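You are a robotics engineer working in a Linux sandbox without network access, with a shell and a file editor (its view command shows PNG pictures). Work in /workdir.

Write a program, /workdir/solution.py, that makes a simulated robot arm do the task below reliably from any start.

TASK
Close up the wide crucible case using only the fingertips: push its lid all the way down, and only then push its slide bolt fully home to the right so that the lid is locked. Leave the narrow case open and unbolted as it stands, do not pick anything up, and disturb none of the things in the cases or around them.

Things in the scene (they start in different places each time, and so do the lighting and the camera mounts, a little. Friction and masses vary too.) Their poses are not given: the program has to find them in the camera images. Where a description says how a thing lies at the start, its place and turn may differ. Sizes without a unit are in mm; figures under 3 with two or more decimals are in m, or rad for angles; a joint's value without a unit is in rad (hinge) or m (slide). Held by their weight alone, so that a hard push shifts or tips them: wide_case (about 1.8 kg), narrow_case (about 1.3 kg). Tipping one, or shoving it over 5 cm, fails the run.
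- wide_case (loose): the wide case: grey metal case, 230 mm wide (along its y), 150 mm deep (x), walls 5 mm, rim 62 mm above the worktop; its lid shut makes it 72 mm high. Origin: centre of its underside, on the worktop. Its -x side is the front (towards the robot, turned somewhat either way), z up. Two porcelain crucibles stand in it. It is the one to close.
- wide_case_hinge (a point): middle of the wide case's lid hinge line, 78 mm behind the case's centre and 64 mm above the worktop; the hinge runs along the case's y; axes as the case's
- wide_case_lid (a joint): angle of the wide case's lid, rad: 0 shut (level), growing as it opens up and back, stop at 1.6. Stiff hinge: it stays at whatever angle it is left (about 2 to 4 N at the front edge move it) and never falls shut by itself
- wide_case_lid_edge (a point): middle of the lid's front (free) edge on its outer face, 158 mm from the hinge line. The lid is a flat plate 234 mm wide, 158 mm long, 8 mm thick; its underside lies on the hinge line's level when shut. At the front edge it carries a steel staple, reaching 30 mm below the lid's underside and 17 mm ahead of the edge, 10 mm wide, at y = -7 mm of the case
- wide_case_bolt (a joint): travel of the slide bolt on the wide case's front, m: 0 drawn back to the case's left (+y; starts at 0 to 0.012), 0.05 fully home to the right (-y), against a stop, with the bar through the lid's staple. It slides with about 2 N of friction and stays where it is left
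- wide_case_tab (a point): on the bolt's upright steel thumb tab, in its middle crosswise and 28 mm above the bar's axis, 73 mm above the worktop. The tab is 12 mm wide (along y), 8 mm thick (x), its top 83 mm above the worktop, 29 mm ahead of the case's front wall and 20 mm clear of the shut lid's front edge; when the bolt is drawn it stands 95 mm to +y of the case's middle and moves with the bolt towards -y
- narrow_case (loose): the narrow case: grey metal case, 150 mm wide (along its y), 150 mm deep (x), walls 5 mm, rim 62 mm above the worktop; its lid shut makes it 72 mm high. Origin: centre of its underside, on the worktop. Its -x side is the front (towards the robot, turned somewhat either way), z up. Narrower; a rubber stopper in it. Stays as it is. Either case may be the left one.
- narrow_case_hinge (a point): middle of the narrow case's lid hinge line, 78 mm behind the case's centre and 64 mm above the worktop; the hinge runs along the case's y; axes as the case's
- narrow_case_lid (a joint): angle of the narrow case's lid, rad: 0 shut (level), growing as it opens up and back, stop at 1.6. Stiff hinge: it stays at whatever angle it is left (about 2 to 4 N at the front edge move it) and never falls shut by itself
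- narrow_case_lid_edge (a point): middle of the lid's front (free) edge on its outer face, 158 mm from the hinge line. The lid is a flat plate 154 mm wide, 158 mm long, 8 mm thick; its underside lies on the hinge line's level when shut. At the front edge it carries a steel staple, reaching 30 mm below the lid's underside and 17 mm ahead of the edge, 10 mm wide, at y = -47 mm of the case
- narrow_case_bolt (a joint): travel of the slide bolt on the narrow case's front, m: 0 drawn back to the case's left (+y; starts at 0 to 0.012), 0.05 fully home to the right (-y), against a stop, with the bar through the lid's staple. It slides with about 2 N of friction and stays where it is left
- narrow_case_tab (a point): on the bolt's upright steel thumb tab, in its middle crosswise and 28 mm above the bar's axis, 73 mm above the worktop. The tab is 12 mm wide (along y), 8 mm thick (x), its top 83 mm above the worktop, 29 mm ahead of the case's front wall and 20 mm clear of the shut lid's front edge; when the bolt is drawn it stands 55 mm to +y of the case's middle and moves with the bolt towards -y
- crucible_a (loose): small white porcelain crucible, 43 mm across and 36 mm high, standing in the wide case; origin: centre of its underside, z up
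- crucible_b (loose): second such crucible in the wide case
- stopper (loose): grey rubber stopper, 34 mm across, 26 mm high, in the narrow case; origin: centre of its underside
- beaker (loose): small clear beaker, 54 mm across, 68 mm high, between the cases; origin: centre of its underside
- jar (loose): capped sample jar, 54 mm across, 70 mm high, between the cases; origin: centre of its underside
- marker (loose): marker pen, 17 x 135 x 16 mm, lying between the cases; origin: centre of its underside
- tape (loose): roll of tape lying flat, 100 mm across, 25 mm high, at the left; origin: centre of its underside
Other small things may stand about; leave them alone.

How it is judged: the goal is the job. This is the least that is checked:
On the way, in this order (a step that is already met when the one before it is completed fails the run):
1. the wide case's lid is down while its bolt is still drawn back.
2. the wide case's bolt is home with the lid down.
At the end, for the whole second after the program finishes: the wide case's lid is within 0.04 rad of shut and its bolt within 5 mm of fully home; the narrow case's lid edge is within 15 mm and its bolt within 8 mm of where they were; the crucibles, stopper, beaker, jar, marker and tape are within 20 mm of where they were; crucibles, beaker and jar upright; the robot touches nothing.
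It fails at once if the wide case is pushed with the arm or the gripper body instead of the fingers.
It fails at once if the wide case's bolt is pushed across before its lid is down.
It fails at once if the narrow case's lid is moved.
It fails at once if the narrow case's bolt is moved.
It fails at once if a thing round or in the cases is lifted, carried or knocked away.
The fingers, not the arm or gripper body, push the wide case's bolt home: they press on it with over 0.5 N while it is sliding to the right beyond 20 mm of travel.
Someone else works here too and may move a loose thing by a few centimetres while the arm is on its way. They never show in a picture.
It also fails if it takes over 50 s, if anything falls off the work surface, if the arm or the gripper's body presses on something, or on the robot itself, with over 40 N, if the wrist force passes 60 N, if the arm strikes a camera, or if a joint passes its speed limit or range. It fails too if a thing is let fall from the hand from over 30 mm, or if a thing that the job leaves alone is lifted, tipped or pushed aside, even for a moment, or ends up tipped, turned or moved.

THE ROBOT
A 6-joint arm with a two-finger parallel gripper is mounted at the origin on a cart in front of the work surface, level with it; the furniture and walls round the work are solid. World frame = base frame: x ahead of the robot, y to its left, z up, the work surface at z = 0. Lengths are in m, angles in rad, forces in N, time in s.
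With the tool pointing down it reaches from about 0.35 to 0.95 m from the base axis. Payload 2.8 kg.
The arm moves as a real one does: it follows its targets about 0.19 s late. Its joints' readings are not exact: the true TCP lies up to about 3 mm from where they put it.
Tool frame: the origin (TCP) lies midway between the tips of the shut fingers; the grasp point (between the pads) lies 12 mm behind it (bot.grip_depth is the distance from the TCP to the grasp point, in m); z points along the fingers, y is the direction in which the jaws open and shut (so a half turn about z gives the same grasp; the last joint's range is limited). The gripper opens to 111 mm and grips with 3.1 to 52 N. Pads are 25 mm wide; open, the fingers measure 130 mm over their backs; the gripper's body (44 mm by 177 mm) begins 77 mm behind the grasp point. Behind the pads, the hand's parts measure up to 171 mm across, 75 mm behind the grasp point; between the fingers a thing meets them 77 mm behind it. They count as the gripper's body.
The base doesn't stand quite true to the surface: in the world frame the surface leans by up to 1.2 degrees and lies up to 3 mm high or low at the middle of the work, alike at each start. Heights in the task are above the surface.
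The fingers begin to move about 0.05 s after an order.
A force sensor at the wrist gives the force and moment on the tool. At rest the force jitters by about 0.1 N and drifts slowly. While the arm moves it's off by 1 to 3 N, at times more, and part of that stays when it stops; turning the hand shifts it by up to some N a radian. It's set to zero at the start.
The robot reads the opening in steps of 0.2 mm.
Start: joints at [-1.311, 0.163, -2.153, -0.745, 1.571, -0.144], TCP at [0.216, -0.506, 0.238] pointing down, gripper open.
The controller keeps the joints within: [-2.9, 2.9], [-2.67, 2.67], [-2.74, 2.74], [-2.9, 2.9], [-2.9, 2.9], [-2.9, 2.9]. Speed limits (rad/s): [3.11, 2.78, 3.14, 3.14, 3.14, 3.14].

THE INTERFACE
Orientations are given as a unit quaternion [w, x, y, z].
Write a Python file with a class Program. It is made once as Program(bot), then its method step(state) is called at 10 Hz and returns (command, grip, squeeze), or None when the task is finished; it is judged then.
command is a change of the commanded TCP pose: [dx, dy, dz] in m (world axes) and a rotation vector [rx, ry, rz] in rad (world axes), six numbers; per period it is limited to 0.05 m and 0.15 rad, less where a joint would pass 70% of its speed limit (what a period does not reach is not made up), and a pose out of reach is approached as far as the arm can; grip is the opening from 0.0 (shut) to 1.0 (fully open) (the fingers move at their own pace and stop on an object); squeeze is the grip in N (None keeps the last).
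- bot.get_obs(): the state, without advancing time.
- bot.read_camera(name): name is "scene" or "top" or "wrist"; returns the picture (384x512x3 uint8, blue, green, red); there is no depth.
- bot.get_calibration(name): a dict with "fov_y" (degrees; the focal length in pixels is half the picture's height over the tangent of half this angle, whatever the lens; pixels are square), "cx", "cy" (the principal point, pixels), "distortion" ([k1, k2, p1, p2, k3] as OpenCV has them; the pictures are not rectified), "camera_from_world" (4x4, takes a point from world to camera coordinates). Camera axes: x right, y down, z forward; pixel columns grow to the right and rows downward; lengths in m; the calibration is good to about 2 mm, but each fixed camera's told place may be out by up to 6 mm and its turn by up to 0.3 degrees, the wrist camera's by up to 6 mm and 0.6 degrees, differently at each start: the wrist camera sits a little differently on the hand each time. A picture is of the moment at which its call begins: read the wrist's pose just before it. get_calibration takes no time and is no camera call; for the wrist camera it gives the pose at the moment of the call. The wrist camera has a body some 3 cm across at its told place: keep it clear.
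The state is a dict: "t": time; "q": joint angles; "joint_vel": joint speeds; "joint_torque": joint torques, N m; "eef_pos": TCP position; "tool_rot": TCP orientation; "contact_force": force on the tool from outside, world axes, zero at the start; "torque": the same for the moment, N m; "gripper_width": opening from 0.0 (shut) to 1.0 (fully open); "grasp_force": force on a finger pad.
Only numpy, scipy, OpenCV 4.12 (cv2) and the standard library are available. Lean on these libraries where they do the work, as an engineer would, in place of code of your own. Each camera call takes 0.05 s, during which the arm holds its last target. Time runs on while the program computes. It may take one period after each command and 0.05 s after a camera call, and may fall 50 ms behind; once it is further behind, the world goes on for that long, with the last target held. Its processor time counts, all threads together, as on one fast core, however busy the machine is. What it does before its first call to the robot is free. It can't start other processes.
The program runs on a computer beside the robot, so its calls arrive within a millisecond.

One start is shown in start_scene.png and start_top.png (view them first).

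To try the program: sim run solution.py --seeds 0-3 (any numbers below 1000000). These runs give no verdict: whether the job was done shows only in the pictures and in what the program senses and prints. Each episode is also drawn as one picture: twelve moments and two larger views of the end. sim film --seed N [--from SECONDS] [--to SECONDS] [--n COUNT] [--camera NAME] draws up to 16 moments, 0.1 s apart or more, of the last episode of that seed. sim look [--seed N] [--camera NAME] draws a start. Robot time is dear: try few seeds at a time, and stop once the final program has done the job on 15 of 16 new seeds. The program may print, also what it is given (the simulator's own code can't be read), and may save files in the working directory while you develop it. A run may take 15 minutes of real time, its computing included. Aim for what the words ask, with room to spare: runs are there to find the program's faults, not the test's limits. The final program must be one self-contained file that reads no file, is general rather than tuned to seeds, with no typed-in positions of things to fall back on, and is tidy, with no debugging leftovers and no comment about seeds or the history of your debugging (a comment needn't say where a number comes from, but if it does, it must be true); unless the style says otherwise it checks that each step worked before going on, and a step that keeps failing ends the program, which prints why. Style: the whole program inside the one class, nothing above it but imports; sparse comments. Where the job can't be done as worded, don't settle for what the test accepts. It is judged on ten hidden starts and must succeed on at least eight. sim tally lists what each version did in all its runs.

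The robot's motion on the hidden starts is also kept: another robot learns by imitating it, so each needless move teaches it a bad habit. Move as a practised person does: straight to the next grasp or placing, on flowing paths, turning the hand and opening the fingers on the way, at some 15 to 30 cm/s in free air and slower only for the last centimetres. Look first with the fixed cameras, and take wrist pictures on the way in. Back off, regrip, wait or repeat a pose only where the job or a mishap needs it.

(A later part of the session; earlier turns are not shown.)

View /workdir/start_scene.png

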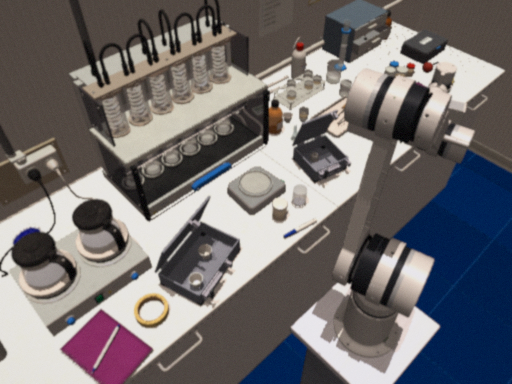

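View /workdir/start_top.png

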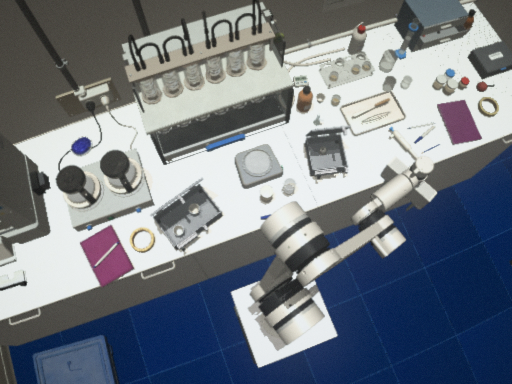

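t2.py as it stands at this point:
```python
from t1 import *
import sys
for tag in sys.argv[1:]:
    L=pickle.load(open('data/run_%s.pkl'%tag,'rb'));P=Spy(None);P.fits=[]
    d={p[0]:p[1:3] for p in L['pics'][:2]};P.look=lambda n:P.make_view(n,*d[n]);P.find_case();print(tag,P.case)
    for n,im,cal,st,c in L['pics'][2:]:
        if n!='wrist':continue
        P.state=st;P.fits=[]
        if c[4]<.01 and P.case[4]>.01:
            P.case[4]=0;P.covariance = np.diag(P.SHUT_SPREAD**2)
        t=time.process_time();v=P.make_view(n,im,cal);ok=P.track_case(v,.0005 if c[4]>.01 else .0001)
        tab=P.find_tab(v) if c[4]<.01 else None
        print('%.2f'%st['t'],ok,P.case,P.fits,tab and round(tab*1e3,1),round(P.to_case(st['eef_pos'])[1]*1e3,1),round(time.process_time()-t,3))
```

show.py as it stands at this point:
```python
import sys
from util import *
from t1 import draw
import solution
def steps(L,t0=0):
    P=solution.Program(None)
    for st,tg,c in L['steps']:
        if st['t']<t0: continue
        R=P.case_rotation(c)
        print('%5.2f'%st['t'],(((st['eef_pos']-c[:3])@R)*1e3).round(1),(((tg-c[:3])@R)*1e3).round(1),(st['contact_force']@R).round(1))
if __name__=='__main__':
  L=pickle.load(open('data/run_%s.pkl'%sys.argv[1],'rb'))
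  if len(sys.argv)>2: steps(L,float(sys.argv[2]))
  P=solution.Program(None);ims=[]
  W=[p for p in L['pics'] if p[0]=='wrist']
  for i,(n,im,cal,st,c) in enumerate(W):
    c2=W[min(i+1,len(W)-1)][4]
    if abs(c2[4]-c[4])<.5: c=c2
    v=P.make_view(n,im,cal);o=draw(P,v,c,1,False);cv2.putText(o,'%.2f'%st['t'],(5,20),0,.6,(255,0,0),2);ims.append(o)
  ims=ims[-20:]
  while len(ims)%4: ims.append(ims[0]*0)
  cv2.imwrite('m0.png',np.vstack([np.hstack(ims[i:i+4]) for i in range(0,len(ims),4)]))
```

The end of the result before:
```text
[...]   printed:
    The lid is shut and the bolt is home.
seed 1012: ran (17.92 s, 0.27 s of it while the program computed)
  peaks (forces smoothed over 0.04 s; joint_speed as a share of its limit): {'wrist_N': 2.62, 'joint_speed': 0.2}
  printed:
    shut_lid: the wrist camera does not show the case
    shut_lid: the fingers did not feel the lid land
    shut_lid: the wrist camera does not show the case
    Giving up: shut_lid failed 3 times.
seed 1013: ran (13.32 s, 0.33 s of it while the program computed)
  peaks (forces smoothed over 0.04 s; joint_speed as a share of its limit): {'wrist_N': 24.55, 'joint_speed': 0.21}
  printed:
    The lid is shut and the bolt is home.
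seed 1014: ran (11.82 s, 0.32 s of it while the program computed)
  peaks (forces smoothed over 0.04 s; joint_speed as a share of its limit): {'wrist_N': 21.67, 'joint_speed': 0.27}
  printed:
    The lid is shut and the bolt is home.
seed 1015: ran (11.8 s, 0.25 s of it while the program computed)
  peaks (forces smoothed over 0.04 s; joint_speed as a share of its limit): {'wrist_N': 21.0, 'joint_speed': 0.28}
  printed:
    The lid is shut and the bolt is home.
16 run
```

```bash
cd /workdir; cp solution.py v3.py; cat solution.py wrap.txt | sed 's/if sh: print/if len(sh)>2: print/' > dev.py; sim run dev.py --seeds 1002 | tee o1; sim run dev.py --seeds 1012 | tee o2
a=$(grep -o 'log [0-9]*' o1 | cut -c5-); b=$(grep -o 'log [0-9]*' o2 | cut -c5-); sed -i 's/ims=ims\[-20:\]/import os;k=int(os.environ.get("K",0));ims=ims[k:k+20]/' show.py
K=7 python3 show.py $a; mv m0.png m1.png; python3 show.py $b; python3 t2.py $a $b
```

View /workdir/m1.png

View /workdir/m0.png

```text
seed 1002: ran (16.77 s, 0.27 s of it while the program computed)
  peaks (forces smoothed over 0.04 s; joint_speed as a share of its limit): {'wrist_N': 19.12, 'joint_speed': 0.22}
  printed:
    jump 7.42 [-0.004   0.0003 -0.     -0.0027  0.      0.0001  0.0001]
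    slide_bolt: the wrist camera does not show the tab
    slide_bolt: the wrist camera does not show the shut lid
    slide_bolt: the wrist camera does not show the shut lid
    Giving up: slide_bolt failed 3 times.
    log 1925 -++++++++++++-------------------------------------- open [ 0.461  -0.4245  0.0054 -0.0323  1.302   0.0119  0.0326]
    lid slip mm [-9.179  -0.553  -0.0015 15.2851] bolt slip [0. 0. 0.] touch -7.6
    tabs [(106.0, 88.8), (100.5, 83.1), (95.3, 77.7), (89.0, 72.3), (84.3, 67.7), (80.5, 64.1), (78.0, 61.4)]
seed 1002 drawn, picture: /workdir/pics/film_86_1002.png
1 run
seed 1012: ran (18.07 s, 0.27 s of it while the program computed)
  peaks (forces smoothed over 0.04 s; joint_speed as a share of its limit): {'wrist_N': 2.62, 'joint_speed': 0.2}
  printed:
    jump 2.97 [-0.0038  0.0041  0.0071  0.0025 -0.0064  0.0047  0.0018]
    shut_lid: the wrist camera does not show the case
    jump 6.57 [-0.0022  0.0047 -0.0054 -0.0021  0.02    0.0047 -0.0011]
    shut_lid: the fingers did not feel the lid land
    shut_lid: the wrist camera does not show the case
    Giving up: shut_lid failed 3 times.
    log 7999 +++++---------------++++-------------- open [ 0.568   0.1632  0.0213 -0.0515  0.56    0.0194  0.006 ]
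    tabs []
seed 1012 drawn, picture: /workdir/pics/film_87_1012.png
1 run
1925 [ 0.4646 -0.4231 -0.0001 -0.0012  1.3229 -0.     -0.0001]
1.17 False [ 0.4646 -0.4231 -0.0001 -0.0012  1.3229 -0.     -0.0001] [(0.95, 42)] None -43.3 0.04
1.32 True [ 0.4653 -0.423   0.0014 -0.0348  1.3197 -0.0006 -0.0004] [(0.98, 57)] None -35.0 0.038
1.47 True [ 0.4626 -0.4226  0.0002 -0.0081  1.3708  0.0053  0.0018] [(0.72, 86), (0.96, 89)] None -20.5 0.072
1.62 True [ 0.462  -0.4229 -0.0002 -0.0098  1.365   0.009  -0.0016] [(0.96, 113)] None -9.1 0.03
1.77 True [ 0.4615 -0.4233 -0.0003 -0.0109  1.363   0.0101 -0.0014] [(0.98, 105)] None 1.2 0.035
1.92 True [ 0.4611 -0.4238 -0.0001 -0.0134  1.3591  0.0093  0.0004] [(0.99, 100)] None 10.4 0.037
2.07 True [ 0.4607 -0.4242  0.0002 -0.0159  1.3568  0.0086  0.0011] [(0.95, 96)] None 17.9 0.033
2.22 True [ 0.4607 -0.4244  0.0007 -0.019   1.3517  0.0079  0.0018] [(0.97, 114)] None 24.3 0.035
2.37 True [ 0.4615 -0.4248  0.0033 -0.0287  1.3226  0.0093  0.0168] [(0.82, 110), (0.96, 109)] None 30.7 0.07
2.52 True [ 0.461  -0.4245  0.0054 -0.0323  1.302   0.0119  0.0326] [(0.73, 108), (0.85, 107), (0.85, 107)] None 30.0 0.112
7.27 True [ 0.4597 -0.4256  0.0054 -0.0115  0.      0.012   0.0327] [(0.87, 29), (1.0, 29)] 93.3 54.3 0.046
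7.42 True [ 0.4557 -0.4253  0.0054 -0.0142  0.      0.0121  0.0328] [(0.78, 27), (0.97, 27)] 103.8 69.4 0.045
7.57 True [ 0.4518 -0.4251  0.0054 -0.017   0.      0.0122  0.0328] [(0.67, 25), (0.96, 25)] 93.0 83.4 0.045
7.72 False [ 0.4518 -0.4251  0.0054 -0.017   0.      0.0122  0.0328] [(0.37, 24), (0.74, 24), (0.74, 24)] 105.3 98.3 0.075
7.87 False [ 0.4518 -0.4251  0.0054 -0.017   0.      0.0122  0.0328] [(0.39, 25), (0.82, 25), (0.82, 25)] None 111.9 0.073
8.02 False [ 0.4518 -0.4251  0.0054 -0.017   0.      0.0122  0.0328] [(0.46, 23), (0.84, 23), (0.84, 23)] None 118.5 0.076
9.17 False [ 0.4518 -0.4251  0.0054 -0.017   0.      0.0122  0.0328] [(0.34, 23), (0.85, 23), (0.85, 23)] 106.0 88.8 0.074
9.32 False [ 0.4518 -0.4251  0.0054 -0.017   0.      0.0122  0.0328] [(0.41, 24), (0.77, 24), (0.77, 24)] 100.5 83.1 0.075
9.47 False [ 0.4518 -0.4251  0.0054 -0.017   0.      0.0122  0.0328] [(0.16, 24), (0.77, 24), (0.77, 24)] 95.3 77.7 0.074
9.62 False [ 0.4518 -0.4251  0.0054 -0.017   0.      0.0122  0.0328] [(0.23, 25), (0.71, 25), (0.71, 25)] 89.0 72.3 0.089
9.77 False [ 0.4518 -0.4251  0.0054 -0.017   0.      0.0122  0.0328] [(0.18, 26), (0.71, 25), (0.71, 25)] 84.3 67.7 0.07
9.92 False [ 0.4518 -0.4251  0.0054 -0.017   0.      0.0122  0.0328] [(0.15, 26), (0.68, 26), (0.68, 26)] 80.5 64.1 0.064
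10.07 False [ 0.4518 -0.4251  0.0054 -0.017   0.      0.0122  0.0328] [(0.15, 26), (0.72, 26), (0.72, 26)] 78.0 61.4 0.066
11.12 False [ 0.4518 -0.4251  0.0054 -0.017   0.      0.0122  0.0328] [(0.23, 29), (0.65, 29), (0.65, 29)] None 67.5 0.075
11.37 False [ 0.4518 -0.4251  0.0054 -0.017   0.      0.0122  0.0328] [(0.34, 29), (0.77, 28), (0.77, 28)] None 74.7 0.075
11.52 False [ 0.4518 -0.4251  0.0054 -0.017   0.      0.0122  0.0328] [(0.67, 26), (0.79, 26), (0.79, 26)] None 90.6 0.076
11.67 False [ 0.4518 -0.4251  0.0054 -0.017   0.      0.0122  0.0328] [(0.57, 24), (0.77, 24), (0.77, 24)] None 107.3 0.074
11.82 False [ 0.4518 -0.4251  0.0054 -0.017   0.      0.0122  0.0328] [(0.5, 23), (0.84, 23), (0.84, 23)] None 117.4 0.075
11.97 False [ 0.4518 -0.4251  0.0054 -0.017   0.      0.0122  0.0328] [(0.3, 22), (0.85, 31), (0.85, 31)] None 121.8 0.077
12.12 False [ 0.4518 -0.4251  0.0054 -0.017   0.      0.0122  0.0328] [(0.04, 22), (0.85, 31), (0.85, 31)] None 122.5 0.083
12.27 False [ 0.4518 -0.4251  0.0054 -0.017   0.      0.0122  0.0328] [(0.08, 22), (0.85, 31), (0.85, 31)] None 122.5 0.07
12.42 False [ 0.4518 -0.4251  0.0054 -0.017   0.      0.0122  0.0328] [(0.08, 22), (0.85, 31), (0.85, 31)] None 122.6 0.076
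12.57 False [ 0.4518 -0.4251  0.0054 -0.017   0.      0.0122  0.0328] [(0.08, 22), (0.85, 31), (0.85, 31)] None 122.6 0.068
12.72 False [ 0.4518 -0.4251  0.0054 -0.017   0.      0.0122  0.0328] [(0.17, 22), (0.85, 31), (0.85, 31)] None 122.6 0.084
12.87 False [ 0.4518 -0.4251  0.0054 -0.017   0.      0.0122  0.0328] [(0.12, 22), (0.85, 31), (0.85, 31)] None 122.7 0.087
13.02 False [ 0.4518 -0.4251  0.0054 -0.017   0.      0.0122  0.0328] [(0.17, 22), (0.85, 31), (0.85, 31)] None 122.9 0.089
13.17 False [ 0.4518 -0.4251  0.0054 -0.017   0.      0.0122  0.0328] [(0.12, 22), (0.85, 31), (0.85, 31)] None 122.8 0.095
13.32 False [ 0.4518 -0.4251  0.0054 -0.017   0.      0.0122  0.0328] [(0.08, 22), (0.85, 31), (0.85, 31)] None 122.9 0.096
13.47 False [ 0.4518 -0.4251  0.0054 -0.017   0.      0.0122  0.0328] [(0.08, 22), (0.85, 31), (0.85, 31)] None 122.9 0.086
13.62 False [ 0.4518 -0.4251  0.0054 -0.017   0.      0.0122  0.0328] [(0.22, 30), (0.85, 31), (0.85, 31)] None 124.0 0.061
13.77 False [ 0.4518 -0.4251  0.0054 -0.017   0.      0.0122  0.0328] [(0.04, 22), (0.85, 31), (0.85, 31)] None 121.8 0.071
13.92 False [ 0.4518 -0.4251  0.0054 -0.017   0.      0.0122  0.0328] [(0.0, 22), (0.85, 30), (0.85, 30)] None 122.4 0.081
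14.07 False [ 0.4518 -0.4251  0.0054 -0.017   0.      0.0122  0.0328] [(0.04, 21), (0.87, 29), (0.87, 29)] None 122.8 0.073
14.22 False [ 0.4518 -0.4251  0.0054 -0.017   0.      0.0122  0.0328] [(0.0, 21), (0.85, 30), (0.85, 30)] None 122.6 0.073
14.37 False [ 0.4518 -0.4251  0.0054 -0.017   0.      0.0122  0.0328] [(0.04, 21), (0.85, 30), (0.85, 30)] None 122.6 0.069
14.52 False [ 0.4518 -0.4251  0.0054 -0.017   0.      0.0122  0.0328] [(0.04, 21), (0.85, 30), (0.85, 30)] None 122.6 0.071
14.67 False [ 0.4518 -0.4251  0.0054 -0.017   0.      0.0122  0.0328] [(0.0, 21), (0.85, 30), (0.85, 30)] None 122.6 0.077
14.82 False [ 0.4518 -0.4251  0.0054 -0.017   0.      0.0122  0.0328] [(0.0, 21), (0.85, 30), (0.85, 30)] None 122.6 0.076
14.97 False [ 0.4518 -0.4251  0.0054 -0.017   0.      0.0122  0.0328] [(0.04, 21), (0.85, 30), (0.85, 30)] None 122.6 0.069
15.12 False [ 0.4518 -0.4251  0.0054 -0.017   0.      0.0122  0.0328] [(0.04, 21), (0.85, 30), (0.85, 30)] None 122.6 0.057
15.27 False [ 0.4518 -0.4251  0.0054 -0.017   0.      0.0122  0.0328] [(0.04, 21), (0.85, 30), (0.85, 30)] None 122.6 0.055
7999 [ 0.5707  0.1706  0.     -0.0506  1.0268 -0.0001 -0.0001]
2.97 True [ 0.5669  0.1748  0.0071 -0.048   1.0205  0.0045  0.0017] [(0.9, 68), (0.97, 69)] None -158.0 0.062
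3.12 True [ 0.5687  0.1742  0.0132 -0.0505  1.0155  0.0085  0.003 ] [(0.8, 78), (0.92, 78)] None -130.4 0.074
3.27 True [ 0.5694  0.1739  0.0144 -0.0521  1.0169  0.0138  0.0017] [(0.89, 110), (0.9, 105), (0.9, 105)] None -102.1 0.096
3.42 True [ 0.5727  0.1759  0.022  -0.0463  1.0081  0.0109  0.0032] [(0.58, 77), (0.74, 75), (0.8, 74)] None -78.5 0.091
3.57 True [ 0.5751  0.1779  0.0267 -0.0476  1.0023  0.0078  0.0061] [(0.65, 81), (0.8, 79), (0.8, 79)] None -56.8 0.11
3.72 False [ 0.5751  0.1779  0.0267 -0.0476  1.0023  0.0078  0.0061] [(0.63, 82), (0.72, 80), (0.72, 80)] None -32.5 0.098
3.87 False [ 0.5751  0.1779  0.0267 -0.0476  1.0023  0.0078  0.0061] [(0.43, 90), (0.66, 89), (0.66, 89)] None -9.6 0.113
4.02 False [ 0.5751  0.1779  0.0267 -0.0476  1.0023  0.0078  0.0061] [(0.32, 93), (0.64, 89), (0.6, 94)] None 9.8 0.1
4.17 False [ 0.5751  0.1779  0.0267 -0.0476  1.0023  0.0078  0.0061] [(0.19, 78), (0.53, 90), (0.56, 79)] None 22.5 0.079
4.32 False [ 0.5751  0.1779  0.0267 -0.0476  1.0023  0.0078  0.0061] [(0.11, 79), (0.46, 79), (0.46, 79)] None 28.4 0.079
4.47 False [ 0.5751  0.1779  0.0267 -0.0476  1.0023  0.0078  0.0061] [(0.07, 78), (0.44, 79), (0.44, 79)] None 29.6 0.09
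4.62 False [ 0.5751  0.1779  0.0267 -0.0476  1.0023  0.0078  0.0061] [(0.08, 78), (0.43, 79), (0.44, 79)] None 29.7 0.093
4.77 False [ 0.5751  0.1779  0.0267 -0.0476  1.0023  0.0078  0.0061] [(0.06, 78), (0.42, 80), (0.47, 79)] None 29.7 0.082
4.92 False [ 0.5751  0.1779  0.0267 -0.0476  1.0023  0.0078  0.0061] [(0.07, 78), (0.42, 80), (0.46, 79)] None 29.7 0.065
5.07 False [ 0.5751  0.1779  0.0267 -0.0476  1.0023  0.0078  0.0061] [(0.09, 78), (0.43, 79), (0.47, 79)] None 29.7 0.075
5.22 False [ 0.5751  0.1779  0.0267 -0.0476  1.0023  0.0078  0.0061] [(0.08, 78), (0.43, 79), (0.46, 79)] None 29.7 0.084
5.37 False [ 0.5751  0.1779  0.0267 -0.0476  1.0023  0.0078  0.0061] [(0.04, 78), (0.45, 79), (0.41, 79)] None 29.7 0.077
5.52 False [ 0.5751  0.1779  0.0267 -0.0476  1.0023  0.0078  0.0061] [(0.04, 78), (0.43, 79), (0.42, 80)] None 29.7 0.084
5.67 False [ 0.5751  0.1779  0.0267 -0.0476  1.0023  0.0078  0.0061] [(0.06, 78), (0.42, 79), (0.43, 79)] None 29.7 0.081
5.82 False [ 0.5751  0.1779  0.0267 -0.0476  1.0023  0.0078  0.0061] [(0.05, 78), (0.42, 79), (0.44, 79)] None 29.7 0.083
6.57 False [ 0.5751  0.1779  0.0267 -0.0476  1.0023  0.0078  0.0061] [(0.19, 78), (0.53, 79), (0.55, 79)] None 30.0 0.081
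6.57 False [ 0.5751  0.1779  0.0267 -0.0476  1.0023  0.0078  0.0061] [(0.18, 78), (0.55, 79), (0.55, 79)] None 30.0 0.084
6.77 False [ 0.5751  0.1779  0.0267 -0.0476  1.0023  0.0078  0.0061] [(0.19, 78), (0.56, 79), (0.54, 79)] None 30.0 0.08
6.92 False [ 0.5751  0.1779  0.0267 -0.0476  1.0023  0.0078  0.0061] [(0.2, 79), (0.51, 78), (0.51, 78)] None 27.4 0.082
7.07 True [ 0.5682  0.1653  0.0236 -0.0505  1.1017  0.0125  0.0071] [(0.22, 78), (0.8, 77), (0.57, 79)] None 36.7 0.081
14.02 False [ 0.5682  0.1653  0.0236 -0.0505  1.1017  0.0125  0.0071] [(0.11, 109), (0.51, 111), (0.47, 109)] None 34.3 0.097
14.02 False [ 0.5682  0.1653  0.0236 -0.0505  1.1017  0.0125  0.0071] [(0.14, 109), (0.56, 111), (0.51, 111)] None 34.3 0.095
14.22 False [ 0.5682  0.1653  0.0236 -0.0505  1.1017  0.0125  0.0071] [(0.12, 109), (0.55, 111), (0.48, 109)] None 34.4 0.095
14.37 False [ 0.5682  0.1653  0.0236 -0.0505  1.1017  0.0125  0.0071] [(0.28, 110), (0.58, 114), (0.52, 109)] None 34.9 0.094
14.52 False [ 0.5682  0.1653  0.0236 -0.0505  1.1017  0.0125  0.0071] [(0.19, 101), (0.49, 104), (0.42, 101)] None 30.4 0.096
14.67 False [ 0.5682  0.1653  0.0236 -0.0505  1.1017  0.0125  0.0071] [(0.17, 99), (0.39, 102), (0.38, 100)] None 28.7 0.102
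14.82 False [ 0.5682  0.1653  0.0236 -0.0505  1.1017  0.0125  0.0071] [(0.21, 99), (0.39, 102), (0.39, 100)] None 28.1 0.089
14.97 False [ 0.5682  0.1653  0.0236 -0.0505  1.1017  0.0125  0.0071] [(0.19, 99), (0.42, 102), (0.4, 100)] None 27.7 0.091
15.12 False [ 0.5682  0.1653  0.0236 -0.0505  1.1017  0.0125  0.0071] [(0.2, 99), (0.39, 102), (0.39, 100)] None 27.6 0.098
15.27 False [ 0.5682  0.1653  0.0236 -0.0505  1.1017  0.0125  0.0071] [(0.19, 99), (0.45, 103), (0.39, 100)] None 27.4 0.093
15.42 False [ 0.5682  0.1653  0.0236 -0.0505  1.1017  0.0125  0.0071] [(0.19, 99), (0.44, 103), (0.38, 101)] None 27.4 0.1
15.57 False [ 0.5682  0.1653  0.0236 -0.0505  1.1017  0.0125  0.0071] [(0.19, 99), (0.42, 103), (0.39, 100)] None 27.4 0.11
15.72 False [ 0.5682  0.1653  0.0236 -0.0505  1.1017  0.0125  0.0071] [(0.19, 99), (0.45, 103), (0.4, 102)] None 27.4 0.111
15.87 False [ 0.5682  0.1653  0.0236 -0.0505  1.1017  0.0125  0.0071] [(0.19, 99), (0.43, 103), (0.37, 101)] None 27.4 0.112
16.02 False [ 0.5682  0.1653  0.0236 -0.0505  1.1017  0.0125  0.0071] [(0.19, 99), (0.44, 105), (0.36, 100)] None 27.4 0.11
16.57 False [ 0.5682  0.1653  0.0236 -0.0505  1.1017  0.0125  0.0071] [(0.23, 101), (0.39, 102), (0.43, 100)] None 27.6 0.11
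```

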